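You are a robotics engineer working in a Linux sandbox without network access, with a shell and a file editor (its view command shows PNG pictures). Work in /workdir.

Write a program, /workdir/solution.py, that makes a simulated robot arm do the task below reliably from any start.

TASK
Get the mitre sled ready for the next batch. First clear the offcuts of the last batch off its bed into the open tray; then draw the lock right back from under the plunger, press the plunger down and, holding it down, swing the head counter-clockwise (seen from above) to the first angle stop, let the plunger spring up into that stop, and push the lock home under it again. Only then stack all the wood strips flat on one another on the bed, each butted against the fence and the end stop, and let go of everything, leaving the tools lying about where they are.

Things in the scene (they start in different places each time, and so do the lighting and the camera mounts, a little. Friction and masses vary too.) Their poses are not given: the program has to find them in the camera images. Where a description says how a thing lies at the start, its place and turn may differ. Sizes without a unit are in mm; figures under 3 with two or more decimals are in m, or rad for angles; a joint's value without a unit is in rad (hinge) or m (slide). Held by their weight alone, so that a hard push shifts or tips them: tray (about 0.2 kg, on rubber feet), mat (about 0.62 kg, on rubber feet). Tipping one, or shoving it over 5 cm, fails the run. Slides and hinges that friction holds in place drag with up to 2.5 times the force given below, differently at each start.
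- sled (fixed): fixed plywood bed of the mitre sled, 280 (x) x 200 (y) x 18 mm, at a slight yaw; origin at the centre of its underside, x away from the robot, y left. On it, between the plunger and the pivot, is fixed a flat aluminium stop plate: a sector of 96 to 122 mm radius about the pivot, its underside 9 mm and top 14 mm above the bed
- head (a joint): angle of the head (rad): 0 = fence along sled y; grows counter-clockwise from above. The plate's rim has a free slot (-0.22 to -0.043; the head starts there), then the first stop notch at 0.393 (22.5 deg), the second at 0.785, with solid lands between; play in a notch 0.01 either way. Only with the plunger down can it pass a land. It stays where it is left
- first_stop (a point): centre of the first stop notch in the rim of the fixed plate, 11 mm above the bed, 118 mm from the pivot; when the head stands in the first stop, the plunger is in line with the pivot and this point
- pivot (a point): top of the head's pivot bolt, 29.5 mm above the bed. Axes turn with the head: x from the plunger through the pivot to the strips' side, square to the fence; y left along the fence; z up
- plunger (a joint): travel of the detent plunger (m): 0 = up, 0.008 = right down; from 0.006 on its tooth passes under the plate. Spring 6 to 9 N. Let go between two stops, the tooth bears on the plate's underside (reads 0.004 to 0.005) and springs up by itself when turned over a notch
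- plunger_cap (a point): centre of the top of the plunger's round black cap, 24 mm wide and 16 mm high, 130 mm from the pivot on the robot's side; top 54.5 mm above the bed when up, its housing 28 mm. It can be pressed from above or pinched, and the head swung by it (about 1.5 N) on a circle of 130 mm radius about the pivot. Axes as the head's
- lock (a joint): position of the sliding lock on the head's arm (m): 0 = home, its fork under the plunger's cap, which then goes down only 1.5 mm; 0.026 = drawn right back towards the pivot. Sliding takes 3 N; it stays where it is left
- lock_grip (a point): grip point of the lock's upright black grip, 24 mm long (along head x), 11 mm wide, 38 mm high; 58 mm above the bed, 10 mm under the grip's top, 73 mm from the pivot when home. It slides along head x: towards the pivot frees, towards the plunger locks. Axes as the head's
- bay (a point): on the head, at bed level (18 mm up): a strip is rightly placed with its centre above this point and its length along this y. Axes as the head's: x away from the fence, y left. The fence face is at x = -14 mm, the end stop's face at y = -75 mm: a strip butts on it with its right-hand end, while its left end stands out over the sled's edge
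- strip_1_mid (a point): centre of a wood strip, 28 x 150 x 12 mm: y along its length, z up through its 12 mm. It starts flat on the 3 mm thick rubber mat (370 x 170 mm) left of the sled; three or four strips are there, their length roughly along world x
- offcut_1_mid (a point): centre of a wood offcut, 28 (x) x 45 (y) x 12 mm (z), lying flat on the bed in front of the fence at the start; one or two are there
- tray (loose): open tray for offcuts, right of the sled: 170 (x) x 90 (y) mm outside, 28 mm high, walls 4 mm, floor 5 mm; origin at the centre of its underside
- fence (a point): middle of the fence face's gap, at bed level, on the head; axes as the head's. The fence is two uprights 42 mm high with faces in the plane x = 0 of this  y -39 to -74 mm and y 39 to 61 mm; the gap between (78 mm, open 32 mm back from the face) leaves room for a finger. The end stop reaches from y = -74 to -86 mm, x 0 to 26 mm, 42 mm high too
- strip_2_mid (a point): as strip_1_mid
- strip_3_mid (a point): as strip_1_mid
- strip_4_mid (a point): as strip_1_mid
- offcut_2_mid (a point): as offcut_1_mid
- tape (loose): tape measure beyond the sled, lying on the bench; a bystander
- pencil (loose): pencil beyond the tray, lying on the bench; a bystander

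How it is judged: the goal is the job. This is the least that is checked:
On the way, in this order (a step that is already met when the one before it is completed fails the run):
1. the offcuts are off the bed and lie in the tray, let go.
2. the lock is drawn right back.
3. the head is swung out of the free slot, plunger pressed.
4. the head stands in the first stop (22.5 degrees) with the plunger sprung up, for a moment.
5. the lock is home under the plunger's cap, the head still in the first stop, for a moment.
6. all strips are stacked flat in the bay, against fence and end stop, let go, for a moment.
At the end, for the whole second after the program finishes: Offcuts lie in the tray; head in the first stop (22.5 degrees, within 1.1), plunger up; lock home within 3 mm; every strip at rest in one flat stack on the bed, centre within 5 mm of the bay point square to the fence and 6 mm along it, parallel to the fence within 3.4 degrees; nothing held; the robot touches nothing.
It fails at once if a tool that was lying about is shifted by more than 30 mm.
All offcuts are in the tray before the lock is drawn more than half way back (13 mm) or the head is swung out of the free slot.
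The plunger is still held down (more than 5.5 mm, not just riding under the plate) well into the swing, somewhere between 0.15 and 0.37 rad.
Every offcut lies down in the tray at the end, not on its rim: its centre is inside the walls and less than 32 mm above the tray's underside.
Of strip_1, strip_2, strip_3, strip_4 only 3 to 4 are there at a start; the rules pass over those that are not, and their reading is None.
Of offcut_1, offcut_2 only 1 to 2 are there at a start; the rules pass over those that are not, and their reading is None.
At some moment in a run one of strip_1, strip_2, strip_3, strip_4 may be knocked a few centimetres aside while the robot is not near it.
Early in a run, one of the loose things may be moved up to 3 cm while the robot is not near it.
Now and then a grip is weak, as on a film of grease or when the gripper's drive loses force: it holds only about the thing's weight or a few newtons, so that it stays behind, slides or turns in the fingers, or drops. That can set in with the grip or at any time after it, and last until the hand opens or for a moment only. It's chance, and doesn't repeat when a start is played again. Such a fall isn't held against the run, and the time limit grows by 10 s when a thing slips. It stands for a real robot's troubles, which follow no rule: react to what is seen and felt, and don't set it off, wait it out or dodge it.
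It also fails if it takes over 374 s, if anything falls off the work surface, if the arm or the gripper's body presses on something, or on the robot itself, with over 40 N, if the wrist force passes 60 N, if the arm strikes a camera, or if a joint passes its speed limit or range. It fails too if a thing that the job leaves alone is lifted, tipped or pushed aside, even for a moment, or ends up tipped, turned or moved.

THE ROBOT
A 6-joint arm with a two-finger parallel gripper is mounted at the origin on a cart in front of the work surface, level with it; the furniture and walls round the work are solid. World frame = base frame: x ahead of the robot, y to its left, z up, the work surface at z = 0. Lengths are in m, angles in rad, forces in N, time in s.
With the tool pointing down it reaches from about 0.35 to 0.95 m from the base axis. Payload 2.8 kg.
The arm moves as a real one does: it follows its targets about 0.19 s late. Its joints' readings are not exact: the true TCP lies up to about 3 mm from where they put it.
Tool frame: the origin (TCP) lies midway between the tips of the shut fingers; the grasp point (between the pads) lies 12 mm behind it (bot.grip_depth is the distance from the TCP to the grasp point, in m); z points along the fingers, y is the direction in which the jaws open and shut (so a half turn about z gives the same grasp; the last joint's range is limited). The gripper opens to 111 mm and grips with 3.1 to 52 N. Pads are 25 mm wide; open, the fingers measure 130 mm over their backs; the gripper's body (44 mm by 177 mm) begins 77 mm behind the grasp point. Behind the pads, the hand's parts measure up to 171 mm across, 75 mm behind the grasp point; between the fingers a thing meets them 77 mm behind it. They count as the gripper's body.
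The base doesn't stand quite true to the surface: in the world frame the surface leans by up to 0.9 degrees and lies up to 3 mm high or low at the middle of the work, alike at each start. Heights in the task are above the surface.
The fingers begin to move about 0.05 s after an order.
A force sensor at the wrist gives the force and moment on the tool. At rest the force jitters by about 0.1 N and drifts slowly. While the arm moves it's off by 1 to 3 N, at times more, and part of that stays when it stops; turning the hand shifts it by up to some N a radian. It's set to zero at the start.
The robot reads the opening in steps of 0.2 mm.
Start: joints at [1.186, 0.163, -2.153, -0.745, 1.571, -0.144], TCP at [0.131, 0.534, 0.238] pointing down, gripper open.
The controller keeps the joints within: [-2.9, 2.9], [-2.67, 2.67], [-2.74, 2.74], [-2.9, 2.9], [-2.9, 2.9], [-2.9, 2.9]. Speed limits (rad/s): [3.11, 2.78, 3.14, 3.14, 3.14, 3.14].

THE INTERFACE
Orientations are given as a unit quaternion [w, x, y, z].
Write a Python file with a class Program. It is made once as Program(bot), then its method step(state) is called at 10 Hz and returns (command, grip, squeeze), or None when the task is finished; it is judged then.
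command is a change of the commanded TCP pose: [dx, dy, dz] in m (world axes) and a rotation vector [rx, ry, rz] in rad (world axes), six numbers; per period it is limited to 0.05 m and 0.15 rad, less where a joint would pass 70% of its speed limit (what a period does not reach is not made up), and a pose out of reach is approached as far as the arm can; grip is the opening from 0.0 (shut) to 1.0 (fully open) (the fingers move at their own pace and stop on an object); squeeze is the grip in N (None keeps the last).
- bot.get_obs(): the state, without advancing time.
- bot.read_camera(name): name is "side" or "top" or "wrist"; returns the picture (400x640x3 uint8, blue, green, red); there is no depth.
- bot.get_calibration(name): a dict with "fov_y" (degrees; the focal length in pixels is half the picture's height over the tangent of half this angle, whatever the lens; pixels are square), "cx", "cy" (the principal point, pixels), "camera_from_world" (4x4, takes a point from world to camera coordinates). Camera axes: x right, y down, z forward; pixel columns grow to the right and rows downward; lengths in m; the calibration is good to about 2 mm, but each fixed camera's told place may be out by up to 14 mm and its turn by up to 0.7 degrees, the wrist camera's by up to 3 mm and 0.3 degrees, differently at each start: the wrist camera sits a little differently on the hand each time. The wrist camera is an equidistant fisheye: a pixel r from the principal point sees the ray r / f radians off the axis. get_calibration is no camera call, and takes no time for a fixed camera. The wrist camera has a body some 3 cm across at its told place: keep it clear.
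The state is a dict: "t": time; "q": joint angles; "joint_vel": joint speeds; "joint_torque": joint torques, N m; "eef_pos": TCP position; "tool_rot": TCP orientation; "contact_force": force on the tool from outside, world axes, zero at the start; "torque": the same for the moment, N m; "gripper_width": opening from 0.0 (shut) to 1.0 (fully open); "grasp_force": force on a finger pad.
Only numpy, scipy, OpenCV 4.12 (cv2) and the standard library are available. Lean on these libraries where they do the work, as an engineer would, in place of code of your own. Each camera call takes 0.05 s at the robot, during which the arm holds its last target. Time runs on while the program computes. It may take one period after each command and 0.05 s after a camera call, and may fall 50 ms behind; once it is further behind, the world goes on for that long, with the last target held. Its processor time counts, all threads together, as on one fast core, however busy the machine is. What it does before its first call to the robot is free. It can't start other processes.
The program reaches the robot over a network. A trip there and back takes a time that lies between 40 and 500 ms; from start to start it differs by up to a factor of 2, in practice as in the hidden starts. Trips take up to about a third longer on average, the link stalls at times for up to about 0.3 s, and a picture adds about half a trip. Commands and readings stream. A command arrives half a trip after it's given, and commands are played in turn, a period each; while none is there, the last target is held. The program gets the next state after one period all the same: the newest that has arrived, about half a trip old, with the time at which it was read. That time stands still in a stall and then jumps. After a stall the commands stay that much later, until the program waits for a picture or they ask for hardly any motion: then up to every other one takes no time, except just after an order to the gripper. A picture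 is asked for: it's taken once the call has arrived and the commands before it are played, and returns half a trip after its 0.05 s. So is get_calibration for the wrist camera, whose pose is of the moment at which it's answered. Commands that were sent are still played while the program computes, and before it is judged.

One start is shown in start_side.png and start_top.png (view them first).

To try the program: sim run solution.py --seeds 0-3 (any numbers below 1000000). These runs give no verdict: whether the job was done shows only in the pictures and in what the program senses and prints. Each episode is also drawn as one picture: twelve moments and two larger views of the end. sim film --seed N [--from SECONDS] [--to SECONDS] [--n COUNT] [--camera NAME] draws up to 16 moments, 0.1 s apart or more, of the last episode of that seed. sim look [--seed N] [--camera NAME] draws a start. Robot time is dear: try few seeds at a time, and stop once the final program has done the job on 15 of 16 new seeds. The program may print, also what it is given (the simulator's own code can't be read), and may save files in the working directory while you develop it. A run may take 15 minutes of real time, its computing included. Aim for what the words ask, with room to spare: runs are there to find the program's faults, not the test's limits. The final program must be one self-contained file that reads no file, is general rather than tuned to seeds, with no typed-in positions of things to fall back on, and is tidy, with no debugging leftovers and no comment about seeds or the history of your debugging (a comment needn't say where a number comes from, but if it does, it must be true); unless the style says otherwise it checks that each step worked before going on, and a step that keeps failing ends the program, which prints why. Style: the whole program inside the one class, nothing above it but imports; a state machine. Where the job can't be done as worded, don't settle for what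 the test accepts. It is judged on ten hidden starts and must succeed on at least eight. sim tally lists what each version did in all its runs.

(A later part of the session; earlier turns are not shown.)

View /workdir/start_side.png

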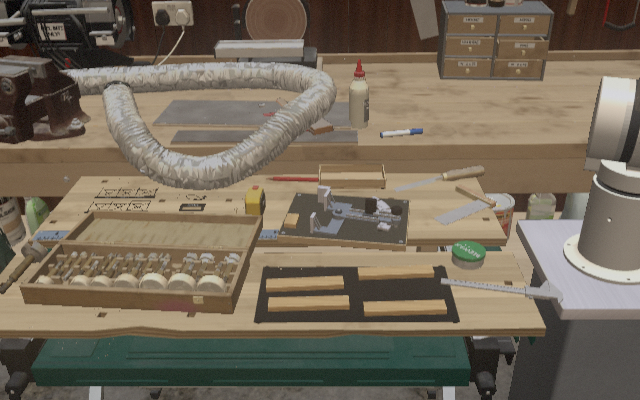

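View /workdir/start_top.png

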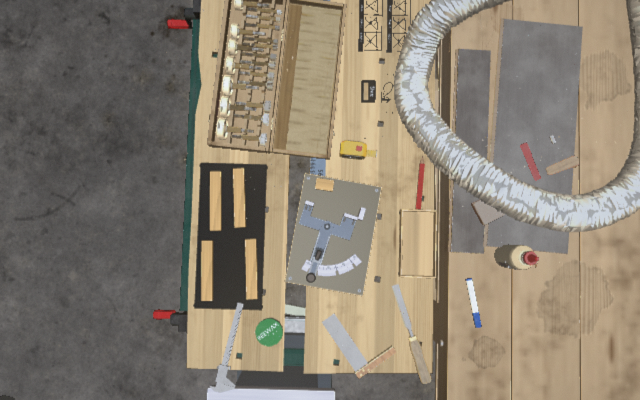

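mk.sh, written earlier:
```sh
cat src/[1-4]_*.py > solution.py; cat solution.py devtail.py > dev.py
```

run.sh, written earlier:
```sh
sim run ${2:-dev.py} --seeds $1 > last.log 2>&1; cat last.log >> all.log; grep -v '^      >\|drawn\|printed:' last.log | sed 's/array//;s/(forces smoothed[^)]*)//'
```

```bash
cd /workdir && cat src/1_head.py src/2_states.py
```

```bash
cd /workdir && cat src/3_motion.py; cat run.sh mk.sh ed.py; wc src/*
```

```bash
cd /workdir && cat src/4_vision.py
```

```text
from collections import Counter
from types import SimpleNamespace

import cv2
import numpy as np
from scipy.optimize import least_squares
from scipy.spatial.distance import cdist
from scipy.spatial.transform import Rotation


class Program:
    """Gets the mitre sled ready: offcuts into the tray, head to the first stop, strips into the bay.

    A state machine. Each state is a generator that yields one command a period, checks its own
    result and returns the next state. Frames are 4x4 matrices with z up; lengths are in metres.
    The sled's frame lies in the middle of the bed's top, the head's on the bed under the pivot,
    a piece of wood's in the middle of its top face with x along its length. The hand's frame is
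    the tool's, turned half round x; the wrist camera sits on its +x side.
    """

    # The sled
    BED = (0.280, 0.200)
    BED_HEIGHT = 0.018
    PIVOT = (0.015, 0.020)
    PLATE_TOP = 0.014
    FIRST_STOP = np.radians(22.5)

    # The head, in its own frame; a box is (x0, x1, y0, y1)
    UPRIGHTS = ((0.0373, 0.045, 0.0483, 0.070),         # fence, left
                (0.0373, 0.045, -0.065, -0.0305),       # fence, right
                (0.041, 0.071, -0.0775, -0.066))        # end stop
    FENCE_TOP = 0.042
    BAY = (0.059, 0.010)
    CAP_X, CAP_WIDTH = -0.130, 0.024
    CAP_TOP, CAP_SHOULDER = 0.0545, 0.051
    PLUNGER_STROKE = 0.008
    LOCK_X, LOCK_HEIGHT, LOCK_WIDTH = -0.073, 0.058, 0.011
    LOCK_STROKE = 0.026
    SLIDE_END, SLIDE_HEIGHT = -0.0565, 0.021

    # The loose things; heights are above the bed
    STRIP, OFFCUT, THICKNESS = (0.150, 0.028), (0.045, 0.028), 0.012
    MAT, MAT_TOP = (0.370, 0.170), 0.003 - BED_HEIGHT
    SAFE_LANE = (0.015, 0.028)  # a strip further left of the mat's middle is close to the bench's edge
    TRAY, TRAY_WALL = (0.170, 0.090), 0.004
    TRAY_RIM, TRAY_FLOOR = 0.028 - BED_HEIGHT, 0.005 - BED_HEIGHT
    SEATED = (0.0035, 0.003, 0.005, 0.03)   # a stacked strip's greatest error along, across, up and in yaw

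    # The robot
    PERIOD = 0.1
    FULL_GAP = 0.111
    MID_REACH = 0.65
    NEAR_REACH = 0.40       # nearer to the base than this, the elbow is at the end of its range
    PALM_ROW = 335          # the gripper's body fills the wrist picture from this row down
    TRAVEL_HEIGHT = 0.085   # of the fingertips above the bed: clears the lock
    CARRY_HEIGHT = 0.055    # a held piece clears the fence
    PRESS = 16.0            # N on the plunger while the head is swung
    FINGER_ROOM = 0.009     # the least gap beside a piece that a fingertip goes into
    BITE = 0.0085           # depth of the fingertips below the top of a gripped piece

    # Fitting: the least slope of an edge in grey levels a pixel, and spreads of x, y, z, yaw, pitch, roll
    EDGE_SLOPE = 5.0
    LEVEL = (0.005, 0.005, 0, 0.05, 0, 0)
    LYING = (0.005, 0.005, 0.001, 0.05, 0, 0)
    ASKEW = (0.01, 0.01, 0.01, 0.1, 0.1, 0.05)
    GRIPPED = (0.005, 0.001, 0.0005, 0.01, 0.05, 0)

    class Failed(Exception):
        """The job cannot go on."""

    class Dropped(Exception):
        """The piece has left the fingers."""

    class Blocked(Exception):
        """A move has met something in its way."""

    def __init__(self, bot):
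        cv2.setNumThreads(1)
        self.bot = bot
        self.state = self.target = self.trip = self.lens = self.mount = None
        self.opening, self.squeeze = self.FULL_GAP, 25.0
        self.force_zero = np.zeros(3)
        self.sled = self.angle = self.mat = self.tray = None
        self.piece, self.neighbours = None, []      # the piece being worked on, and those round it
        self.held = None                            # its frame in the hand's while it is gripped
        self.drops, self.lost_at = [], None         # where pieces left the fingers, and where to search next
        self.binned, self.stock = [], []            # the offcuts seen in the tray, the strips seen on the mat
        self.bare_bench = []                        # early pictures, with no stray wood in them
        self.vain_searches = 0
        self.offcuts = self.in_tray = self.strips = self.stacked = 0
        self.lock = self.plunger = None             # their travel; the lock's is None when a look is due
        self.tidy = True                            # whether the stack was in order when last seen
        self.machine = self.run()

    def step(self, state):
        self.state = state
        return next(self.machine, None)

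    def run(self):
        # state: (how often it may be entered, where to go on after a drop or a blocked move)
        table = {
            self.find_bench: (3, self.find_bench),
            self.secure_strips: (4, self.survey_sled),
            self.survey_sled: (3, self.survey_sled),
            self.touch_bed: (3, self.touch_bed),
            self.check_tray: (10, self.check_tray),
            self.choose_offcut: (10, self.choose_offcut),
            self.find_lost_offcut: (4, self.choose_offcut),
            self.pick_offcut: (8, self.choose_offcut),
            self.bin_offcut: (8, self.check_tray),
            self.draw_lock: (4, self.draw_lock),
            self.swing_head: (5, self.swing_head),
            self.check_head: (10, self.check_head),
            self.nudge_head: (6, self.check_head),
            self.push_lock: (4, self.push_lock),
            self.choose_strip: (12, self.choose_strip),
            self.part_strips: (4, self.check_stack),
            self.pick_strip: (14, self.check_stack),
            self.carry_strip: (12, self.find_lost_strip),
            self.lay_strip: (10, self.check_stack),
            self.park_strip: (5, self.find_lost_strip),
            self.check_stack: (16, self.check_stack),
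            self.find_lost_strip: (10, self.find_lost_strip),
        }
        visits = Counter()
        current = self.find_bench
        try:
            while current is not None:
                allowed, fallback = table[current]
                visits[current] += 1
                if visits[current] > allowed:
                    raise self.Failed(f"no success in {allowed} tries")
                try:
                    current = yield from current()
                except (self.Dropped, self.Blocked) as mishap:
                    self.say(f"{current.__name__}: {mishap.__doc__}")
                    yield from self.recover(mishap)
                    current = fallback
            self.say(f"done: {self.in_tray} offcut(s) in the tray, head locked, {self.stacked} strips stacked")
        except self.Failed as reason:
            self.say(f"giving up in {current.__name__}: {reason}")

    def say(self, text):
        print(f"[{self.state['t']:5.1f} s] {text}")

    def recover(self, mishap):
        """Ease off, let go and rise clear."""
        if self.held is not None:
            self.lost_at, self.held = self.hand() @ self.held, None
            self.drops.append(self.lost_at)
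        if isinstance(mishap, self.Blocked):
            yield from self.send(self.frame(*(0.003 * self.force() / np.linalg.norm(self.force()))) @ self.target)
            yield from self.set_jaws(min(self.gap() + 0.01, self.FULL_GAP))
        yield from self.move(self.above(self.target, self.TRAVEL_HEIGHT), limit=np.inf)
        yield from self.tare()

    # ------------------------------------------------------------------ states: finding the work

    def find_bench(self):
        """Time the link, find mat and sled roughly with the top camera, and count the strips."""
        self.lens = self.bot.get_calibration("wrist")
        start = self.bot.get_obs()["t"]
        for _ in range(2):
            self.bot.get_calibration("wrist")
        self.state = self.bot.get_obs()
        self.trip = (self.state["t"] - start) / 2
        self.target = self.hand()
        self.mount = self.lens["camera_from_world"] @ self.target
        view = self.top_view()
        self.mat = self.find_mat(view, self.frame(self.MID_REACH), 0.45)
        if self.mat is not None:
            self.sled = self.find_bed(view, self.mat @ self.frame(0, -0.33, self.BED_HEIGHT), 0.27, 0.0025)
        yield from self.send(self.target)
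        if self.sled is None:
            self.say("the top camera does not show mat and sled")
            return self.find_bench
        self.strips = 3 if self.count_strips(view) < 3.6 else 4
        return self.secure_strips

    def secure_strips(self):
        """Slide the strips along the mat's outer side inwards: from there a knock sends them off the bench."""
        view = yield from self.look_at_mat()
        self.bare_bench = self.bare_bench or [view]
        self.stock = [piece for piece in self.stock if self.over(piece.pose, self.mat, self.MAT)]
        inner, outer = self.SAFE_LANE
        exposed = [piece for piece in self.stock if self.coords(piece.pose, self.mat)[1] > outer + 0.004]
        if not exposed:
            return self.survey_sled
        for piece in exposed:
            x = self.coords(piece.pose, self.mat)[0]
            others = [other for other in self.stock if other is not piece]
            goal = max(np.linspace(inner, outer - 0.002, 6),
                       key=lambda lane: min(self.clearance(self.mat @ self.frame(x, lane), others), 0.018))
            start = self.level(self.mat @ self.frame(x, self.MAT[1] / 2 + 0.025), self.MAT_TOP + 0.006)
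            end = self.level(self.mat @ self.frame(x, goal + 0.019), self.MAT_TOP + 0.006)
            self.opening = 0.0
            yield from self.glide(self.above(self.target, 0.025), self.above(start, 0.025), start)
            yield from self.glide(end, end @ self.frame(y=0.005), speed=0.08, limit=8)
        return self.secure_strips

    def survey_sled(self):
        """Measure the sled from three sides, which also shows how the camera sits on the hand."""
        views, matches = [], []
        for x, y, yaw, height in ((-0.03, -0.03, -np.pi / 2, 0.14), (0.08, 0, 0, 0.17), (-0.02, 0.06, np.pi / 2, 0.11)):
            view = yield from self.look_down(self.sled @ self.frame(x, y), yaw, height)
            sled = self.find_bed(view, self.sled, 0.23, 0.0015)
            if sled is not None:
                sled, angle = self.fit_sled(view, sled)
            if sled is None:
                self.say("the wrist camera does not show the sled")
                return self.survey_sled
            self.sled = self.level(sled, 0)
            views.append(view)
            matches.append(self.match_parts(view, sled, angle, 2))
        sled, angle, self.mount = self.fit_parts(matches, sled, angle, free_mount=True)
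        if not all(self.agree(self.match_parts(view, sled, angle, 2)) for view in views):
            self.say("the pictures of the sled do not agree")
            return self.survey_sled
        self.sled, self.angle = sled, angle
        self.bare_bench += views
        return self.touch_bed

    def touch_bed(self):
        """Touch the bed in the fence's gap: the pictures leave the camera's height on the hand open."""
        spot = self.head_at(self.angle) @ self.frame(self.UPRIGHTS[0][1], self.BAY[1], 0.0055, np.pi / 2)
        self.opening = 0.0
        yield from self.travel(spot)
        yield from self.tare()
        if not (yield from self.feel(-spot[:3, 2], 0.016, 1.3, 0.0008)):
            self.say("the bed is not felt where it is seen")
            return self.touch_bed
        error = self.frame(z=self.coords(self.hand(), self.sled)[2])
        self.sled, self.mount = self.sled @ error, self.mount @ np.linalg.inv(error)
        return self.check_tray

    # ------------------------------------------------------------------ states: the offcuts

    def check_tray(self):
        """Find the tray, to the right of the sled, and the offcuts that lie in it."""
        near = self.sled @ self.frame(y=-self.BED[1]) if self.tray is None else self.tray
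        view = yield from self.look_down(self.frame(y=0.085) @ near, np.pi / 2, 0.15)
        tray = self.find_tray(view, near)
        if tray is None:
            self.say("the tray is not seen")
            self.tray = self.frame(-0.01, 0.01) @ near
            return self.check_tray
        self.tray = tray
        if not self.offcuts:
            self.bare_bench.append(view)
        pieces = self.find_pieces([view], tray, 0.12, self.OFFCUT, [self.TRAY_FLOOR + self.THICKNESS], self.LYING)
        self.binned = [piece for piece in pieces if self.lies_in_tray(piece)]
        self.in_tray = min(max(self.in_tray, len(self.binned)), self.offcuts)
        return self.choose_offcut

    def lies_in_tray(self, piece):
        corners = self.apply(np.linalg.solve(self.tray, piece.pose), self.corners(*self.extent(piece.size), 0))
        return (np.abs(corners[:, :2]) < np.divide(self.TRAY, 2) - 0.002).all()

    def choose_offcut(self):
        front = self.sled @ self.frame(0.08)
        view = yield from self.look_down(front @ self.frame(y=0.05), np.pi / 2, 0.11)
        pieces = self.find_pieces([view], front, 0.14, self.OFFCUT, [self.THICKNESS], self.LYING)
        pieces = [piece for piece in pieces if self.over(piece.pose, self.sled, self.BED)]
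        self.offcuts = max(self.offcuts, self.in_tray + len(pieces), 1)
        if pieces:
            self.choose(pieces)
            return self.pick_offcut
        return self.draw_lock if self.in_tray == self.offcuts else self.find_lost_offcut

    def find_lost_offcut(self):
        pieces = yield from self.search(self.sled @ self.frame(0.12), self.OFFCUT)
        binned = [piece for piece in pieces if self.lies_in_tray(piece)]
        astray = [piece for piece in pieces if not self.lies_in_tray(piece)]
        self.in_tray = min(max(self.in_tray, len(binned)), self.offcuts)
        if not astray or self.in_tray == self.offcuts:
            return self.choose_offcut
        for piece in astray:
            # Off the sled the jaws must open along the tray, so that the wide hand stays clear of the furniture.
            if abs(piece.pose[0, 0]) > 0.7 and not self.over(piece.pose, self.sled, self.BED):
                piece.pose, piece.size = piece.pose @ self.frame(yaw=np.pi / 2), piece.size[::-1]
        self.choose(astray)
        return self.pick_offcut

    def pick_offcut(self):
        return self.bin_offcut if (yield from self.pick(0.55)) else self.choose_offcut

    def bin_offcut(self):
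        """Carry the offcut over the tray, make sure of the tray's place, and set the offcut down in it."""
        taken = np.array([self.coords(piece.pose, self.tray)[0] for piece in self.binned])
        slot = max(np.arange(-0.045, 0.05, 0.005), key=lambda x: np.abs(taken - x).min(initial=0.048))
        if len(taken) < self.in_tray:
            slot = 0.01

        def hand_at(z):
            spot = self.tray @ self.frame(slot, 0.003, 0, np.pi / 2)
            return self.level(spot, z + self.THICKNESS) @ np.linalg.inv(self.held)

        yield from self.travel(hand_at(self.CARRY_HEIGHT), self.CARRY_HEIGHT)
        view = self.wrist_view()
        self.hide_box(view, view.hand @ self.held, self.extent(self.piece.size, 0.003), -self.THICKNESS, 0)
< truncated lines 301-404 >
...wing_head

    def nudge_head(self):
        """The tooth has caught on the notch's edge: ease the cap sideways, so that it springs in."""
        way, angle, self.lock = np.sign(self.FIRST_STOP - self.angle), self.angle, None
        slack = 0.005
        centred = self.FIRST_STOP + way * slack / -self.CAP_X
        self.opening = self.CAP_WIDTH + 2 * slack
        yield from self.travel(self.cap_at(angle, 0.014))
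        yield from self.tare()
        for angle in angle + way * 0.0015 * np.arange(90):
            yield from self.send(self.cap_at(angle, 0.014))
            if way * self.force() @ self.target[:3, 1] > 7.0 or way * (self.fingers().angle - centred) > -0.002:
                break
        yield from self.set_jaws(self.opening + 0.015)
        return self.check_head

    def push_lock(self):
        return self.choose_strip if (yield from self.slide_lock(0.0)) else self.push_lock

    # ------------------------------------------------------------------ states: the strips

    def bay(self, layer):
        """The frame of the strip in a layer of the stack (1 = lowest): x to the end stop, y away from the fence."""
        return self.head_at(self.angle) @ self.frame(*self.BAY, layer * self.THICKNESS, -np.pi / 2)

    def look_at_mat(self):
        """Find the mat and the strips that lie flat on or beside it. Gives the picture."""
        view = yield from self.look_down(self.mat @ self.frame(0.09, 0.035), 0.0, 0.23)
        mat = self.find_mat(view, self.level(self.mat, self.MAT_TOP), 0.27)
        if mat is not None:
            self.mat = mat
        pieces = self.find_pieces([view], self.mat, 0.28, self.STRIP, [self.MAT_TOP + self.THICKNESS], self.LYING)
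        self.stock = [piece for piece in pieces
                      if self.over(piece.pose, self.mat, np.add(self.MAT, (0, 0.08))) and not self.is_furniture(piece)]
        return view

    def choose_strip(self):
        yield from self.look_at_mat()
        on_mat = [piece for piece in self.stock if self.over(piece.pose, self.mat, self.MAT)]
        self.strips = min(max(self.strips, self.stacked + len(on_mat)), 4)
        if not self.stock:
            return self.find_lost_strip
        self.mat = self.level(self.mat, min(piece.height for piece in self.stock) - self.THICKNESS)
        return self.pick_strip if self.choose(on_mat or self.stock, self.stock) else self.part_strips

    def find_lost_strip(self):
        """Search from over the sled first: over the dark mat the camera washes out wood that lies on the bench."""
        homes = self.sled @ self.frame(y=0.07), self.mat, self.mat @ self.frame(-0.1, -0.08)
        pieces = yield from self.search(homes[self.vain_searches], self.STRIP)
        seats = [self.coords(piece.pose, self.bay(max(1, round(piece.height / self.THICKNESS)))) for piece in pieces]
        astray = [piece for piece, seat in zip(pieces, seats)
                  if (np.abs([*seat[:3], np.sin(seat[3])]) > self.SEATED).any()]
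        if not self.tidy:
            astray = [piece for piece in astray if self.over(piece.pose, self.sled, np.add(self.BED, 0.1))]
        if not astray and not self.tidy and self.vain_searches:
            astray = [piece for piece in pieces if self.over(piece.pose, self.sled, self.BED)]
        if astray:
            self.vain_searches = 0
            return self.pick_strip if self.choose(astray, pieces) else self.part_strips
        self.vain_searches += 1
        if self.vain_searches == len(homes):
            raise self.Failed(f"{self.stacked} of {self.strips} strips are stacked, and no other is to be found")
        return self.find_lost_strip if self.tidy and not self.stock else self.check_stack

    def part_strips(self):
        """No finger fits beside the chosen strip: push it out lengthwise, from its end nearer the mat's middle."""
        outward = self.piece.pose[:2, 3] - self.mat[:2, 3]
        strip = self.facing(self.level(self.piece.pose, self.piece.height), np.arctan2(outward[1], outward[0]))
        for other in self.neighbours:
            x, y, z = self.coords(other.pose, strip)[:3]
            if self.over(strip, self.mat, self.MAT) and 0.002 < x < 0.03 and abs(y) < 0.04 and abs(z) < 0.006:
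                strip = self.facing(self.level(other.pose, other.height), self.coords(strip)[3])
                break
        self.say("a strip lies too close to another: pushing it out")
        start = self.facing(strip @ self.frame(-self.STRIP[0] / 2 - 0.019, 0, -0.006), -0.6)
        self.opening = 0.004
        yield from self.travel(self.above(start, self.CARRY_HEIGHT))
        if (yield from self.lower(start, 0.010)):
            yield from self.feel(strip[:3, 0], 0.03, 5.0, 0.006)
            yield from self.glide(self.frame(*(-0.008 * strip[:3, 0])) @ self.target)
        return self.choose_strip if self.tidy else self.check_stack

    def pick_strip(self):
        if not (yield from self.pick(-0.6)):
            return self.choose_strip if self.tidy else self.check_stack
        self.stock = [piece for piece in self.stock if piece is not self.piece]
        return self.carry_strip if abs(self.held[0, 3]) < 0.02 else self.park_strip

    def carry_strip(self):
        """Bring the strip to the front of the bay, and look at how it sits in the hand and at the stack."""
        front = self.bay(1) @ self.frame(y=0.046)
        yield from self.travel(self.above(front @ np.linalg.inv(self.held), self.CARRY_HEIGHT), self.CARRY_HEIGHT)
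        view = self.wrist_view()
        piece = self.fit_piece([view], view.hand @ self.held, self.STRIP, self.GRIPPED, 12)
        square = piece is not None and abs(self.coords(piece.pose, view.hand)[4]) < 0.05
        if square:
            self.held[0, 3] = self.coords(piece.pose, view.hand)[0]
        self.hide_box(view, view.hand @ self.held, self.extent(self.STRIP, 0.004), -self.THICKNESS, 0)
        if square and self.read_stack(view, [self.stacked]) != self.stacked:
            self.say("the stack is out of order")
            self.tidy = False
            return self.park_strip
        if not square or abs(self.held[0, 3]) > 0.022:
            self.say("the strip is not held square by its middle: setting it down to grip it afresh")
            yield from self.set_down(front @ np.linalg.inv(self.held))
            return self.check_stack
        return self.lay_strip

    def lay_strip(self):
        """Lower the strip just clear of fence and end stop, then butt it against both and set it down."""
        bay = self.bay(self.stacked + 1)
        to_stop, to_fence, down = bay[:3, 0], -bay[:3, 1], -bay[:3, 2]
        goal = bay @ np.linalg.inv(self.held)
        if (yield from self.lower(goal @ self.frame(-0.0035, 0.003, 0.003), 0.002)):
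            yield from self.tare()
            yield from self.seat(goal, to_fence)
            self.squeeze = 14.0
            yield from self.seat(goal, to_stop, down)
        yield from self.release()
        self.stacked += 1
        return self.check_stack

    def park_strip(self):
        """Set the held strip down where the mat is clearest."""
        spots = [self.mat @ self.frame(x, y, self.THICKNESS + 0.002) for x in (0, 0.08, -0.06) for y in (0, -0.05, 0.03)]
        spot = max(spots, key=lambda spot: self.clearance(spot, self.stock)) @ np.linalg.inv(self.held)
        spot = self.in_reach(spot)
        yield from self.travel(self.above(spot, self.CARRY_HEIGHT), self.CARRY_HEIGHT)
        yield from self.set_down(spot)
        return self.choose_strip if self.tidy else self.check_stack

    def check_stack(self):
        """Look along the stack from beyond its free end, where its height shows best."""
        bay = self.bay(0)
        view = yield from self.look_down(bay @ self.frame(-0.11, 0.008), self.coords(bay)[3] + np.pi / 2, 0.13)
        layers = self.read_stack(view, range(self.stacked, 0, -1))
        self.tidy = layers is not None
        if not self.tidy:
            self.say("a strip on the bed is out of place")
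            self.lost_at = bay
            return self.find_lost_strip
        self.stacked = layers
        self.say(f"{layers} of {self.strips} strips stacked")
        return None if layers >= self.strips else self.choose_strip

    # ------------------------------------------------------------------ handling the wood

    def over(self, pose, base, size):
        return (np.abs(self.coords(pose, base)[:2]) < np.divide(size, 2)).all()

    def clearance(self, spot, others):
        """The gap, seen from above, between a strip at the spot and the nearest of the others."""
        edge = self.outline(*self.extent(self.STRIP), 0, 0.006)[:, :3]
        return min((cdist(self.apply(spot, edge)[:, :2], self.apply(other.pose, edge)[:, :2]).min()
                    for other in others), default=1)

    def search(self, home, size):
        """Find pieces that lie anyhow, from two sides, round where one was lost or else round their home."""
        lost_at, self.lost_at = self.lost_at, None
        centre = self.level(home if lost_at is None else lost_at, 0)
        views = []
        for x, y in ((0.09, 0.04), (0.04, -0.03)):
            views.append((yield from self.look_down(self.frame(x, y) @ centre, 0.0, 0.19)))
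        heights = self.THICKNESS * np.arange(-0.4, 4, 1.3)
        pieces = self.find_pieces(views, centre, 0.25, size, heights, self.ASKEW)
        return [piece for piece in pieces if piece.height > self.MAT_TOP + 0.005 and not self.is_furniture(piece)]

    def may_lie_at(self, pose, size):
        """Whether a piece can have got to a place: near either end of its way, or where one was dropped."""
        areas = [(self.sled, self.BED), (self.mat, self.MAT) if size == self.STRIP else (self.tray, self.TRAY)]
        areas += [(drop, (0.08, 0.08)) for drop in self.drops]
        return any(self.over(pose, base, np.add(area, (0.02, 0.12))) for base, area in areas)

    def is_furniture(self, piece):
        """Whether an outline off mat and bed is a doubtful one, or was there from the start."""
        if self.over(piece.pose, self.mat, self.MAT) or self.over(piece.pose, self.sled, self.BED):
            return False
        earlier = (self.fit_piece([view], piece.pose, piece.size, self.LYING) for view in self.bare_bench)
        return piece.support < 0.83 or any(fit and fit.support > piece.support - 0.12 for fit in earlier)

    def plan_grip(self, piece, others):
        """Where along a piece to grip it, and how much room there is beside it for the fingers."""
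        head = self.head_at(self.angle)
        points = [self.apply(head, self.outline(*box, 0)[:, :3]) for box in self.UPRIGHTS]
        points += [self.apply(other.pose, self.outline(*self.extent(other.size), 0)[:, :3])
                   for other in others if other is not piece and other.height > piece.height - 0.007]
        if piece.height < self.MAT_TOP + 1.7 * self.THICKNESS:
            # On the dark mat any wood beside the piece is in the way, whether or not its outline was made out.
            beside = self.grid(*self.extent(piece.size, 0.025), 0, 0.001)
            beside = self.apply(piece.pose, beside[np.abs(beside[:, 0, 1]) > piece.size[1] / 2 + 0.0045])
            wood = beside[self.is_wood(piece.view, self.project(piece.view, beside))]
            on_mat = np.abs(self.apply(np.linalg.inv(self.mat), wood)[:, :2]) < np.divide(self.MAT, 2) - 0.01
            points.append(wood[on_mat.all(1)])
        x, y, _ = self.apply(np.linalg.inv(self.level(piece.pose, 0)), np.concatenate(points)).T
        reach = piece.size[0] / 2 - 0.005
        options = [(shift, np.abs(y[np.abs(x - shift) < 0.016]).min(initial=1) - piece.size[1] / 2)
                   for shift in np.linspace(-reach, reach, 25)
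                   if np.linalg.norm(self.apply(piece.pose, (shift, 0, 0))[:2]) > self.NEAR_REACH]
        return max(options, key=lambda option: min(option[1], 0.012) - 0.03 * abs(option[0]), default=(0, 0))

    def choose(self, pieces, neighbours=None):
        """Take on the highest piece or, among those alike, the easiest. False if it leaves the fingers no room."""
        top = max(piece.height for piece in pieces)
        self.neighbours = neighbours or pieces

        def ease(piece):
            shift, room = self.plan_grip(piece, self.neighbours)
            return piece.height > top - 0.007, room > self.FINGER_ROOM, min(room, 0.015) - 0.1 * abs(shift), -piece.pose[1, 3]

        self.piece = max(pieces, key=ease)
        return self.plan_grip(self.piece, self.neighbours)[1] > self.FINGER_ROOM

    def pick(self, yaw):
        """Look closely at the chosen piece, grip it across its width with the hand near a yaw, and lift it."""
        piece = self.piece
        piece.pose = self.facing(piece.pose, yaw)
        self.opening = 0.07
        yield from self.travel(self.in_reach(self.level(piece.pose, max(piece.height + 0.05, self.TRAVEL_HEIGHT))))
        seen = self.fit_piece([self.wrist_view()], piece.pose, piece.size, self.LYING, 7)
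        if seen is None:
            self.say("the piece is no longer where it was seen")
            return False
        pitch = self.coords(seen.pose, self.sled)[4]
        piece.pose = self.level(seen.pose, seen.height) @ self.frame(pitch=pitch if abs(pitch) > 0.05 else 0)
        shift, room = self.plan_grip(piece, self.neighbours)
        if room < 0.7 * self.FINGER_ROOM:
            self.say("there is no room for the fingers beside the piece")
            return False
        grip = piece.pose @ self.frame(shift, 0, -self.BITE)
        self.opening = piece.size[1] + np.clip(room - 0.007, 0.005, 0.02)
        free = yield from self.lower(grip, self.BITE + 0.002)
        if not free and self.coords(self.hand(), grip)[2] > self.BITE - 0.004:
            raise self.Blocked
        yield from self.set_jaws(0.0, 25.0)
        if abs(self.gap() - piece.size[1]) > 0.003:
            self.say(f"the fingers shut to {self.gap() * 1000:.0f} mm, not on the piece's width")
            yield from self.release()
            return False
        x, _, z = self.coords(piece.pose, self.hand())[:3]
        self.held = self.frame(x, 0, z)
        yield from self.glide(self.above(grip, self.CARRY_HEIGHT), speed=0.1)
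        if self.state["grasp_force"] < 0.3 * self.squeeze:
            self.say("the grip feels weak: putting the piece back to grip it afresh")
            yield from self.settle()
            yield from self.set_down(grip)
            return False
        return True

    def set_down(self, goal):
        """From rest above it, lower the hand to about the goal, until the held piece is felt to bear, and let go."""
        if (yield from self.lower(goal @ self.frame(z=0.001), 0.004, 0.0015)):
            yield from self.seat(goal, -goal[:3, 2])
        yield from self.release()

    def release(self):
        self.held = None
        yield from self.set_jaws(self.gap() + 0.014)
```

```text
    # ------------------------------------------------------------------ sensing and moving

    def hand(self):
        pose = self.frame(*self.state["eef_pos"])
        pose[:3, :3] = Rotation.from_quat(self.state["tool_rot"], scalar_first=True).as_matrix() * (1, -1, -1)
        return pose

    def gap(self):
        return self.state["gripper_width"] * self.FULL_GAP

    def force(self):
        return self.state["contact_force"] - self.force_zero

    def send(self, pose):
        """One period towards a new target for the hand."""
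        turn = Rotation.from_matrix(pose[:3, :3] @ self.target[:3, :3].T).as_rotvec()
        command = np.r_[pose[:3, 3] - self.target[:3, 3], turn]
        self.target = pose
        yield command, self.opening / self.FULL_GAP, self.squeeze
        if self.held is not None and self.gap() < 0.6 * self.piece.size[1]:
            raise self.Dropped

    def settle(self):
        """Wait until the readings show the arm at rest after the last command."""
        ready = self.state["t"] + self.trip + 0.4
        while self.state["t"] < ready or (np.abs(self.state["joint_vel"]).max() > 0.012
                                          and self.state["t"] < ready + 1.5):
            yield from self.send(self.target)

    def tare(self):
        """At rest in free air: zero the force, and make up any motion that the controller has left out."""
        self.force_zero = np.array(self.state["contact_force"])
        error = np.abs(self.coords(self.hand(), self.target))
        if error[:3].max() > 0.004 or error[3:].max() > 0.02:
            goal, self.target = self.target, self.hand()
            yield from self.move(goal)

    def glide(self, *goals, speed=0.3, limit=25.0):
        """Move smoothly through the goals in turn; back off if the force passes the limit."""
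        for goal in goals:
            start, end = self.coords(self.target), self.coords(goal)
            distance = np.linalg.norm(end[:3] - start[:3])
            turn = np.abs(end[3:] - start[3:]).max()
            duration = max(1.5 * distance / speed, 1.5 * turn / 1.3, np.sqrt(6 * distance / 1.2))
            for u in np.linspace(0, 1, int(duration / self.PERIOD + 1.9))[1:]:
                yield from self.send(self.frame(*(start + (end - start) * u * u * (3 - 2 * u))))
                if np.linalg.norm(self.force()) > limit and self.force() @ (end[:3] - start[:3]) < 0:
                    raise self.Blocked

    def move(self, *goals, **options):
        yield from self.glide(*goals, **options)
        yield from self.settle()

    def above(self, pose, z):
        """The pose, raised if need be to at least z above the bed."""
        rise = max(0.0, z - self.coords(pose, self.sled)[2])
        return self.frame(*(rise * self.sled[:3, 2])) @ pose

    def in_reach(self, pose):
        """The pose, moved away from the base if need be."""
        pose = pose.copy()
        pose[:2, 3] *= max(1.0, self.NEAR_REACH / np.linalg.norm(pose[:2, 3]))
        return pose

    def travel(self, goal, z=None):
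        """Go to the goal over the top of everything on the sled, or at the given height."""
        z = self.TRAVEL_HEIGHT if z is None else z
        yield from self.move(self.above(self.target, z), self.above(goal, z), goal)

    def creep(self, shift):
        """One small step, and none further while the link stalls."""
        time = self.state["t"]
        yield from self.send(self.frame(*shift) @ self.target)
        while self.state["t"] == time:
            yield from self.send(self.target)

    def feel(self, direction, distance, threshold, overrun):
        """Creep along a direction until something pushes back. True on contact.

        The pace is such that the target runs on by no more than overrun before a contact is known here.
        """
        steps = int(np.ceil(distance / overrun * (self.trip + 0.3) / self.PERIOD))
        for _ in range(steps):
            if -self.force() @ direction > threshold:
                return True
            yield from self.creep(direction * distance / steps)
        return False

    def lower(self, goal, caution, overrun=0.0022):
        """Come down on the goal from carrying height, creeping for the last stretch. False if stopped on the way."""
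        start = goal @ self.frame(z=caution)
        yield from self.tare()
        yield from self.glide(self.above(goal @ self.frame(z=caution + 0.01), self.CARRY_HEIGHT))
        yield from self.glide(start, speed=0.06, limit=6)
        if (yield from self.feel(-goal[:3, 2], caution, 2.5, overrun)):
            return False
        yield from self.settle()
        return True

    def seat(self, goal, *directions):
        """Creep along the directions, each until it is felt to bear near the goal or the hand is well past it."""
        directions = np.array(directions)
        for _ in range(45):
            push = -directions @ self.force()
            short = directions @ (goal[:3, 3] - self.state["eef_pos"])
            directions = directions[(push < np.where(short < 0.002, 1.5, 5.0)) & (short > -0.003)]
            if not len(directions):
                break
            yield from self.creep(directions.sum(0) * 0.0002)

    def set_jaws(self, opening, squeeze=None):
        """Order an opening and wait until the fingers have stopped."""
        self.opening, self.squeeze = opening, squeeze or self.squeeze
        ready = self.state["t"] + self.trip + 0.3
        while True:
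            gap, time = self.gap(), self.state["t"]
            yield from self.send(self.target)
            stopped = self.state["t"] > max(time, ready) and abs(self.gap() - gap) < 0.0003
            there = abs(self.gap() - opening) < 0.002 or (self.gap() > opening and self.state["grasp_force"] > 1)
            if (stopped and there) or self.state["t"] > ready + 1.5:
                return

    def look_down(self, spot, yaw, height):
        """A picture with the camera straight above a frame's origin and the fingertips at a height above the bed."""
        yield from self.glide(self.above(self.target, self.TRAVEL_HEIGHT))
        self.opening = self.FULL_GAP
        x, y = self.coords(spot, self.sled)[:2]
        camera = np.linalg.inv(self.mount)[:2, 3]
        hand = self.sled @ self.frame(x, y, height, yaw - self.coords(self.sled)[3]) @ self.frame(*-camera)
        yield from self.travel(self.in_reach(hand))
        return self.wrist_view()

sim run ${2:-dev.py} --seeds $1 > last.log 2>&1; cat last.log >> all.log; grep -v '^      >\|drawn\|printed:' last.log | sed 's/array//;s/(forces smoothed[^)]*)//'
cat src/[1-4]_*.py > solution.py; cat solution.py devtail.py > dev.py
cat dev.py droptail.py > drop.py
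class F:
    def __init__(s,n):
        import glob; s.n=glob.glob(f'/workdir/src/{n}_*')[0]; s.s=open(s.n).read()
    def r(s,a,b):
        assert a in s.s,a; s.s=s.s.replace(a,b); s.w(); return s
    def cut(s,a,b,t):
        i=s.s.index(a); j=len(s.s) if b is None else s.s.index(b,i); s.s=s.s[:i]+t+s.s[j:]; s.w(); return s
    def w(s): open(s.n,'w').write(s.s)
   67   473  2972 src/1_head.py
  595  3403 32207 src/2_states.py
  132   725  6431 src/3_motion.py
  374  2399 20567 src/4_vision.py
 1168  7000 62177 total
```

```text
    # ------------------------------------------------------------------ geometry

    @staticmethod
    def frame(x=0.0, y=0.0, z=0.0, yaw=0.0, pitch=0.0, roll=0.0):
        pose = np.eye(4)
        pose[:3, :3] = Rotation.from_euler("ZYX", [yaw, pitch, roll]).as_matrix()
        pose[:3, 3] = x, y, z
        return pose

    @staticmethod
    def coords(pose, base=np.eye(4)):
        """x, y, z, yaw, pitch and roll of a frame, as seen from base."""
        pose = np.linalg.solve(base, pose)
        return np.r_[pose[:3, 3], Rotation.from_matrix(pose[:3, :3]).as_euler("ZYX")]

    @staticmethod
    def apply(pose, points):
        return np.asarray(points) @ pose[:3, :3].T + pose[:3, 3]

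    @staticmethod
    def corners(x0, x1, y0, y1, z):
        return np.array([(x0, y0, z), (x1, y0, z), (x1, y1, z), (x0, y1, z)])

    def outline(self, x0, x1, y0, y1, z, step=0.003):
        """Edge samples of a rectangle, counter-clockwise: rows of point, tangent, side number."""
        corners = self.corners(x0, x1, y0, y1, z)
        rows = []
        for side, (a, b) in enumerate(zip(corners, np.roll(corners, -1, 0))):
            length = np.linalg.norm(b - a)
            along = (b - a) / length
            for s in np.linspace(0.0025, length - 0.0025, max(2, int(length / step))):
                rows.append(np.r_[a + s * along, along, side])
        return np.array(rows)

    @staticmethod
    def extent(size, margin=0.0):
        x, y = size[0] / 2 + margin, size[1] / 2 + margin
        return -x, x, -y, y

    @staticmethod
    def grid(x0, x1, y0, y1, z, step):
        x, y = np.meshgrid(np.arange(x0, x1 + step / 2, step), np.arange(y0, y1 + step / 2, step))
        return np.dstack([x, y, np.full_like(x, z)])

    def plate_arc(self, radius, start, end):
        """Edge samples along a rim of the stop plate between two head angles, in the sled's frame."""
        a = np.linspace(start, end, int(abs(end - start) * radius / 0.003))
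        turn, zero = np.sign(end - start), np.zeros_like(a)
        return np.c_[self.PIVOT[0] - radius * np.cos(a), self.PIVOT[1] - radius * np.sin(a),
                     zero + self.PLATE_TOP, turn * np.sin(a), -turn * np.cos(a), zero, zero]

    def head_at(self, angle, sled=None):
        return (self.sled if sled is None else sled) @ self.frame(*self.PIVOT, 0, angle)

    def facing(self, pose, yaw):
        """The frame or its half turn about z, whichever points nearer to the given world yaw."""
        return pose if np.cos(self.coords(pose)[3] - yaw) >= 0 else pose @ self.frame(yaw=np.pi)

    def level(self, pose, z):
        """The frame made parallel to the bed and put at height z above it."""
        x, y, _, yaw = self.coords(pose, self.sled)[:4]
        return self.sled @ self.frame(x, y, z, yaw)

    # ------------------------------------------------------------------ pictures

    def top_view(self):
        lens = self.bot.get_calibration("top")
        image = self.bot.read_camera("top").astype(np.float32)
        return SimpleNamespace(image=image, lens=lens, hand=None, clear=np.ones(image.shape[:2], np.float32))

    def wrist_view(self):
        """Take a wrist picture; the arm must be at rest."""
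        image = self.bot.read_camera("wrist")
        self.state = self.bot.get_obs()
        view = SimpleNamespace(image=cv2.GaussianBlur(image.astype(np.float32), (0, 0), 0.6),
                               lens=self.lens, hand=self.hand(), clear=np.ones(image.shape[:2], np.float32))
        view.clear[self.PALM_ROW:] = 0
        half = self.gap() / 2
        for side in (-1, 1):
            tip = self.corners(-0.014, 0.014, side * (half - 0.001), side * (half + 0.007), -0.002)
            root = self.corners(-0.014, 0.014, side * (half - 0.001), side * (half + 0.015), 0.085)
            slide = self.corners(-0.016, 0.016, side * half, side * (half + 0.035), 0.08)
            self.hide(view, np.r_[tip, root], view.hand)
            self.hide(view, slide, view.hand)
        return view

    def hide(self, view, points, pose):
        """Mark what lies behind a convex body as not seen."""
        hull = cv2.convexHull(np.round(self.project(view, self.apply(pose, points))).astype(np.int32))
        cv2.fillConvexPoly(view.clear, hull, 0)

    def hide_box(self, view, pose, box, z0, z1):
        self.hide(view, np.r_[self.corners(*box, z0), self.corners(*box, z1)], pose)

    def project(self, view, points, mount=None):
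        focal = view.image.shape[0] / 2 / np.tan(np.radians(view.lens["fov_y"]) / 2)
        if view.hand is None:
            p = self.apply(view.lens["camera_from_world"], points)
            scale = 1 / p[..., 2]
        else:
            p = self.apply((self.mount if mount is None else mount) @ np.linalg.inv(view.hand), points)
            off_axis = np.hypot(p[..., 0], p[..., 1]) + 1e-12
            scale = np.arctan2(off_axis, p[..., 2]) / off_axis
        return focal * scale[..., None] * p[..., :2] + (view.lens["cx"], view.lens["cy"])

    @staticmethod
    def sample(image, pixels):
        return cv2.remap(image, pixels.astype(np.float32), None, cv2.INTER_LINEAR)

    def colours(self, view, pose, points):
        """The picture's colours at a 2-D array of points given in a frame."""
        return self.sample(view.image, self.project(view, self.apply(pose, points)))

    def is_wood(self, view, pixels, warmth=22):
        blue, green, red = cv2.split(self.sample(view.image, pixels))
        return (red - blue > warmth) & (red > 130) & (green > 0.55 * red) & (blue > 0.25 * red)

    def wood_share(self, view, pose, points, warmth=22):
        """The share of the visible points that have the colour of wood."""
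        pixels = self.project(view, self.apply(pose, points))
        seen = self.sample(view.clear, pixels) > 0.99
        return (self.is_wood(view, pixels, warmth) & seen).sum() / max(seen.sum(), 1)

    # ------------------------------------------------------------------ fitting edge models

    def match_edges(self, view, pose, edges, reach, sign=0):
        """Walk outwards across each model edge, within reach pixels, to the first clear edge in the picture.

        sign is 1 for a thing brighter than its surroundings, -1 for a darker one and 0 for either.
        """
        pixels = self.project(view, self.apply(pose, edges[:, :3]))
        along = self.project(view, self.apply(pose, edges[:, :3] + 1e-4 * edges[:, 3:6])) - pixels
        along /= np.linalg.norm(along, axis=1, keepdims=True)
        out = np.c_[-along[:, 1], along[:, 0]]
        steps = np.arange(-reach - 1, reach + 1.01, 0.5)
        walk = pixels[:, None] + steps[:, None] * out[:, None]
        profile = np.mean([self.sample(view.image, walk + k * along[:, None]) for k in (-1, 0, 1)], 0)
        fall = profile[:, :-2] - profile[:, 2:]
        slope = sign * fall.mean(2) if sign else np.sqrt((fall ** 2).mean(2))
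        before, mid, after = slope[:, :-2], slope[:, 1:-1], slope[:, 2:]
        clear = self.sample(view.clear, walk) > 0.99
        peak = (mid >= before) & (mid > after) & clear[:, :-4] & clear[:, 4:]
        peak &= mid > np.maximum(self.EDGE_SLOPE, 0.22 * (mid * peak).max(1, keepdims=True))
        first = np.arange(len(edges)), peak.argmax(1)
        bend = np.minimum(before[first] - 2 * mid[first] + after[first], -1e-6)
        offset = steps[first[1] + 2] + 0.25 * (before[first] - after[first]) / bend
        seen = clear[:, np.abs(steps) <= 2].all(1)
        found = peak.any(1) & seen
        return SimpleNamespace(view=view, seen=seen, found=found, points=edges[found, :3], out=out[found],
                               pixels=(pixels + offset[:, None] * out)[found])

    def misfit(self, match, pose, mount=None):
        return ((self.project(match.view, self.apply(pose, match.points), mount) - match.pixels) * match.out).sum(1)

    @staticmethod
    def solve(misfit, spread, start=None):
        """Robust least squares for corrections of the expected spread; those of no spread stay zero."""
        spread = np.asarray(spread, float)
        start = np.zeros(len(spread)) if start is None else start / np.maximum(spread, 1e-12)

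        def residuals(x):
            pixels = misfit(x * spread)
            return np.r_[pixels / (1 + (pixels / 0.5) ** 2) ** 0.3, 0.3 * x]

        fit = least_squares(residuals, start, max_nfev=15, ftol=1e-4)
        return fit.x * spread

    # ------------------------------------------------------------------ seeing mat and sled

    def find_mat(self, view, plane, span):
        """The frame of the mat's top: the darkest rectangle of its size. None if there is none."""
        inside = self.grid(*self.extent(self.MAT, -0.005), 0, 0.005)
        poses = self.find_rectangles(view, plane, span, self.MAT, np.arange(-0.3, 0.3, 0.02), 3, 0.7, 0.003)
        pose = min(poses, key=lambda pose: np.median(self.colours(view, pose, inside)), default=None)
        return None if pose is None else self.fit_rectangle([view], pose, self.MAT, self.LEVEL, (4, 2), -1)

    def find_bed(self, view, plane, span, res):
        """The rough frame of the sled, from the outline of its bed, or None."""
        size = np.subtract(self.BED, 0.002)
        poses = self.find_rectangles(view, plane, span, size, np.arange(-0.36, 0.36, 0.015), 1, 0.6, res)
        return poses[0] if poses else None

    def match_parts(self, view, sled, angle, reach):
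        """Edge matches of the bed, of the stop plate and, last, of the uprights on the head."""
        bed = self.outline(*self.extent(self.BED, -0.0015), 0, 0.006)
        plate = np.r_[self.plate_arc(0.122, 0.0, 0.34), self.plate_arc(0.122, 0.45, 0.73),
                      self.plate_arc(0.122, 0.84, 0.95), self.plate_arc(0.096, 0.95, -0.3)]
        beside_arm = np.abs(self.apply(np.linalg.inv(self.head_at(angle, np.eye(4))), plate[:, :3])[:, 1]) > 0.028
        uprights = np.concatenate([self.outline(*box, self.FENCE_TOP, 0.002) for box in self.UPRIGHTS])
        return [self.match_edges(view, sled, bed, reach, -1),
                self.match_edges(view, sled, plate[beside_arm], reach, 1),
                self.match_edges(view, self.head_at(angle, sled), uprights, reach, 1)]

    def fit_parts(self, matches, sled, angle, free_mount=False):
        """The sled's frame, the head's angle and the camera's mount that best explain the matches."""
        def unpack(x):
            return sled @ self.frame(*x[:6]), angle + x[6], self.frame(*x[7:]) @ self.mount

        def misfit(x):
            bed, turn, mount = unpack(x)
            poses = bed, bed, self.head_at(turn, bed)
            return np.concatenate([self.misfit(match, pose, mount)
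                                   for parts in matches for match, pose in zip(parts, poses)])

        spread = [0.005] * 3 + [0.02, 0.003, 0.003, 0.02] + ([0.0005] * 3 + [0.0006] * 3 if free_mount else [])
        return unpack(self.solve(misfit, spread))

    def fit_sled(self, view, sled):
        """The sled's frame and the head's angle in one picture, starting from a rough frame."""
        tops = np.concatenate([self.grid(*box, self.FENCE_TOP, 0.002).reshape(1, -1, 3) for box in self.UPRIGHTS], 1)
        angle = max(np.arange(-0.3, 0.9, 0.01),
                    key=lambda a: self.colours(view, self.head_at(a, sled), tops)[..., 0].mean())
        for reach in (6, 3, 2):
            matches = self.match_parts(view, sled, angle, reach)
            sled, angle, _ = self.fit_parts([matches], sled, angle)
        return (sled, angle) if self.agree(matches) else (None, None)

    @staticmethod
    def agree(matches):
        return all(match.found.sum() > max(10, 0.65 * match.seen.sum()) for match in matches)

    def lock_travel(self, view, head):
        """How far the lock is drawn back, from where its dark slide begins on the bright arm."""
        line = self.grid(self.SLIDE_END - 0.008, self.SLIDE_END + self.LOCK_STROKE + 0.008,
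                         -0.007, 0.007, self.SLIDE_HEIGHT, 0.00025)
        rise = np.gradient(self.colours(view, head, line).mean((0, 2)))
        return line[0, rise.argmax(), 0] - self.SLIDE_END

    def plunger_travel(self, view, head):
        """How far the plunger is down, from the far outline of its black cap as seen from over the pivot."""
        travel = np.arange(-0.004, self.PLUNGER_STROKE, 0.00025)
        across = np.linspace(-0.002, 0.002, 5)[:, None]
        line = np.dstack(np.broadcast_arrays(self.CAP_X - self.CAP_WIDTH / 2, across, self.CAP_SHOULDER - travel))
        return travel[np.gradient(self.colours(view, head, line).mean((0, 2))).argmin()]

    # ------------------------------------------------------------------ seeing the wood

    def find_rectangles(self, view, plane, span, size, yaws, count, least=0.4, res=0.0015):
        """The frames in a plane, within span of its origin, where a rectangle's four sides all lie on edges."""
        def strength(slope):
            return np.clip(slope / 8, 0, 0.8) + np.clip(slope / 150, 0, 0.2)

        area = self.grid(-span, span, -span, span, 0, res)
        pixels = self.project(view, self.apply(plane, area))
        image = self.sample(view.image, pixels)
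        hidden = cv2.erode(self.sample(view.clear, pixels), None) < 0.99
        gx, gy = (cv2.Sobel(image, cv2.CV_32F, dx, 1 - dx, scale=1 / 8) for dx in (1, 0))
        tensor = np.dstack([(gx * gx).mean(2), (gx * gy).mean(2), (gy * gy).mean(2), hidden]).astype(np.float32)
        tensor[hidden, :3] = 0
        n = len(area)
        a, b = (round(s / 2 / res) for s in size)
        found = []
        for yaw in yaws:
            turn = cv2.getRotationMatrix2D((span / res, span / res), np.degrees(yaw), 1)
            xx, xy, yy, unseen = cv2.split(cv2.warpAffine(tensor, turn, (n, n)))
            c, s = float(np.cos(yaw)), float(np.sin(yaw))
            along = np.sqrt(np.abs(c * c * xx + 2 * c * s * xy + s * s * yy))
            across = np.sqrt(np.abs(s * s * xx - 2 * c * s * xy + c * c * yy))
            ends, flanks = (cv2.blur(cv2.dilate(strength(p - 2 * q) + 0.4 * unseen, None), box)
                            for p, q, box in ((along, across, (1, 2 * b - 3)), (across, along, (2 * a - 3, 1))))
            sides = np.array([ends[b:-b, :-2 * a], ends[b:-b, 2 * a:], flanks[:-2 * b, a:-a], flanks[2 * b:, a:-a]])
            score = 0.75 * sides.mean(0) + 0.25 * sides.min(0)
            for _ in range(count):
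                _, best, _, (col, row) = cv2.minMaxLoc(score)
                if best < least:
                    break
                found.append((best, yaw, area[row + b, col + a]))
                cv2.circle(score, (col, row), b, 0, -1)
        poses = []
        for _, yaw, place in sorted(found, key=lambda item: -item[0]):
            pose = plane @ self.frame(yaw=yaw) @ self.frame(*place)
            if all(np.linalg.norm(pose[:3, 3] - other[:3, 3]) > size[1] / 2
                   or abs(pose[:3, 0] @ other[:3, 1]) * size[0] > size[1] / 2 for other in poses):
                poses.append(pose)
            if len(poses) == count:
                break
        return poses

    def fit_rectangle(self, views, pose, size, spread, reaches, sign=0):
        """Refine the frame of a rectangular face; a seventh unknown takes up its blooming in the picture."""
        edges = self.outline(*self.extent(size), 0)
        x = np.zeros(7)
        for reach in reaches:
            matches = [self.match_edges(view, pose @ self.frame(*x[:6]), edges, reach, sign) for view in views]

            def misfit(x):
                moved = pose @ self.frame(*x[:6])
                return np.concatenate([self.misfit(match, moved) for match in matches]) + x[6]

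            x = self.solve(misfit, (*spread, 0.3), x)
        return pose @ self.frame(*x[:6])

    def support(self, view, pose, size, excuse=0.57):
        """How well the picture bears out a wooden face, from 0 to 1. Against wood, a missing edge is partly excused."""
        edges = self.outline(*self.extent(size), 0)
        match = self.match_edges(view, pose, edges, 1.5)
        out = np.cross(edges[:, 3:6], (0, 0, 1))
        against_wood = self.is_wood(view, self.project(view, self.apply(pose, [edges[:, :3] + 0.003 * out])))[0]
        border = self.colours(view, pose, [edges[:, :3] - 0.0017 * out])[0].mean(1)
        credit = np.maximum(match.found, excuse * against_wood) * (border > 0.8 * np.median(border))
        sides = [match.seen & (edges[:, 6] == side) for side in range(4)]
        if sum(side.sum() > 3 for side in sides) < 3:
            return 0.0
        shares = [credit[side].mean() if side.sum() > 3 else 0.85 for side in sides]
        return (np.mean(shares) + min(shares)) / 2

    def fit_piece(self, views, pose, size, spread, reach=5):
        """The top face of a piece of wood within reach pixels of the given frame, or None if there is none."""
        face = self.grid(*self.extent(size, -0.003), 0, 0.002)
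        best = None
        for reaches in ((2.5, 2), (reach, 3, 2)):
            fit = self.fit_rectangle(views, pose, size, spread, reaches)
            support = min(self.support(view, fit, size) for view in views)
            wooden = min(self.wood_share(view, fit, face) for view in views) > 0.9
            if wooden and support > (best.support if best else 0.7):
                best = SimpleNamespace(pose=fit, size=size, support=support, view=views[0],
                                       height=self.coords(fit, self.sled)[2])
                if support > 0.97:
                    break
        return best

    def find_pieces(self, views, centre, span, size, heights, spread):
        """The pieces of wood of one size round a frame, their top faces near one of the heights above the bed."""
        yaws = np.arange(0, np.pi, 0.006 / size[0])
        face = self.grid(*self.extent(size, -0.005), 0, 0.003)

        def same(pose, other):
            x, y, _, yaw = self.coords(pose, other.pose)[:4]
            return abs(x) < 0.8 * size[0] and abs(y) < 0.7 * size[1] and abs(np.sin(yaw)) * size[0] < 0.05

        pieces = []
        for z in heights:
            for pose in self.find_rectangles(views[0], self.level(centre, z), span, size, yaws, 30):
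                known = any(other.support > 0.95 and same(pose, other) for other in pieces)
                if not known and self.may_lie_at(pose, size) and self.wood_share(views[0], pose, face) > 0.9:
                    piece = self.fit_piece(views, pose, size, spread)
                    if piece and (piece.support > 0.78 or self.over(piece.pose, self.mat, self.MAT)):
                        pieces.append(piece)
        distinct = []
        for piece in sorted(pieces, key=lambda piece: -piece.support):
            if not any(same(piece.pose, other) for other in distinct):
                distinct.append(piece)
        return distinct

    def count_strips(self, view):
        """How many strips the bright share of the mat amounts to."""
        size = np.subtract(self.MAT, 0.012)
        red = self.colours(view, self.mat, self.grid(*self.extent(size), 0, 0.001))[..., 2]
        share = (red > np.percentile(red, (30, 90)).mean()).mean()
        return share * np.prod(size) / np.prod(self.STRIP)

    def read_stack(self, view, counts):
        """Which of the counts (likeliest first) lies stacked in the bay; None if wood on the bed is out of place."""
        layers, best = 0, 0.6
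        for layer in counts:
            piece = self.fit_piece([view], self.bay(layer), self.STRIP, self.LYING)
            if piece is not None and (np.abs(self.coords(piece.pose, self.bay(layer))[:4]) < self.SEATED).all():
                support = self.support(view, piece.pose, self.STRIP, excuse=0)
                if support > best:
                    layers, best = layer, support + 0.1
        if layers:
            self.hide_box(view, self.bay(0), self.extent(self.STRIP, 0.004), 0, layers * self.THICKNESS)
        for box in self.UPRIGHTS:
            self.hide_box(view, self.head_at(self.angle), box, 0, self.FENCE_TOP)
        bed = self.grid(0, *self.extent(self.BED, -0.006)[1:], 0, 0.001)
        return layers if self.wood_share(view, self.sled, bed, 50) < 0.01 else None

    def find_tray(self, view, near):
        """The frame of the middle of the tray's rim, or None."""
        rim = np.subtract(self.TRAY, self.TRAY_WALL)
        plane = self.level(near, self.TRAY_RIM)
        yaws = np.arange(-0.45, 0.45, 0.03) - self.coords(plane)[3]
        poses = self.find_rectangles(view, plane, 0.2, rim, yaws, 1, 0.65)
        return poses[0] if poses else None
```

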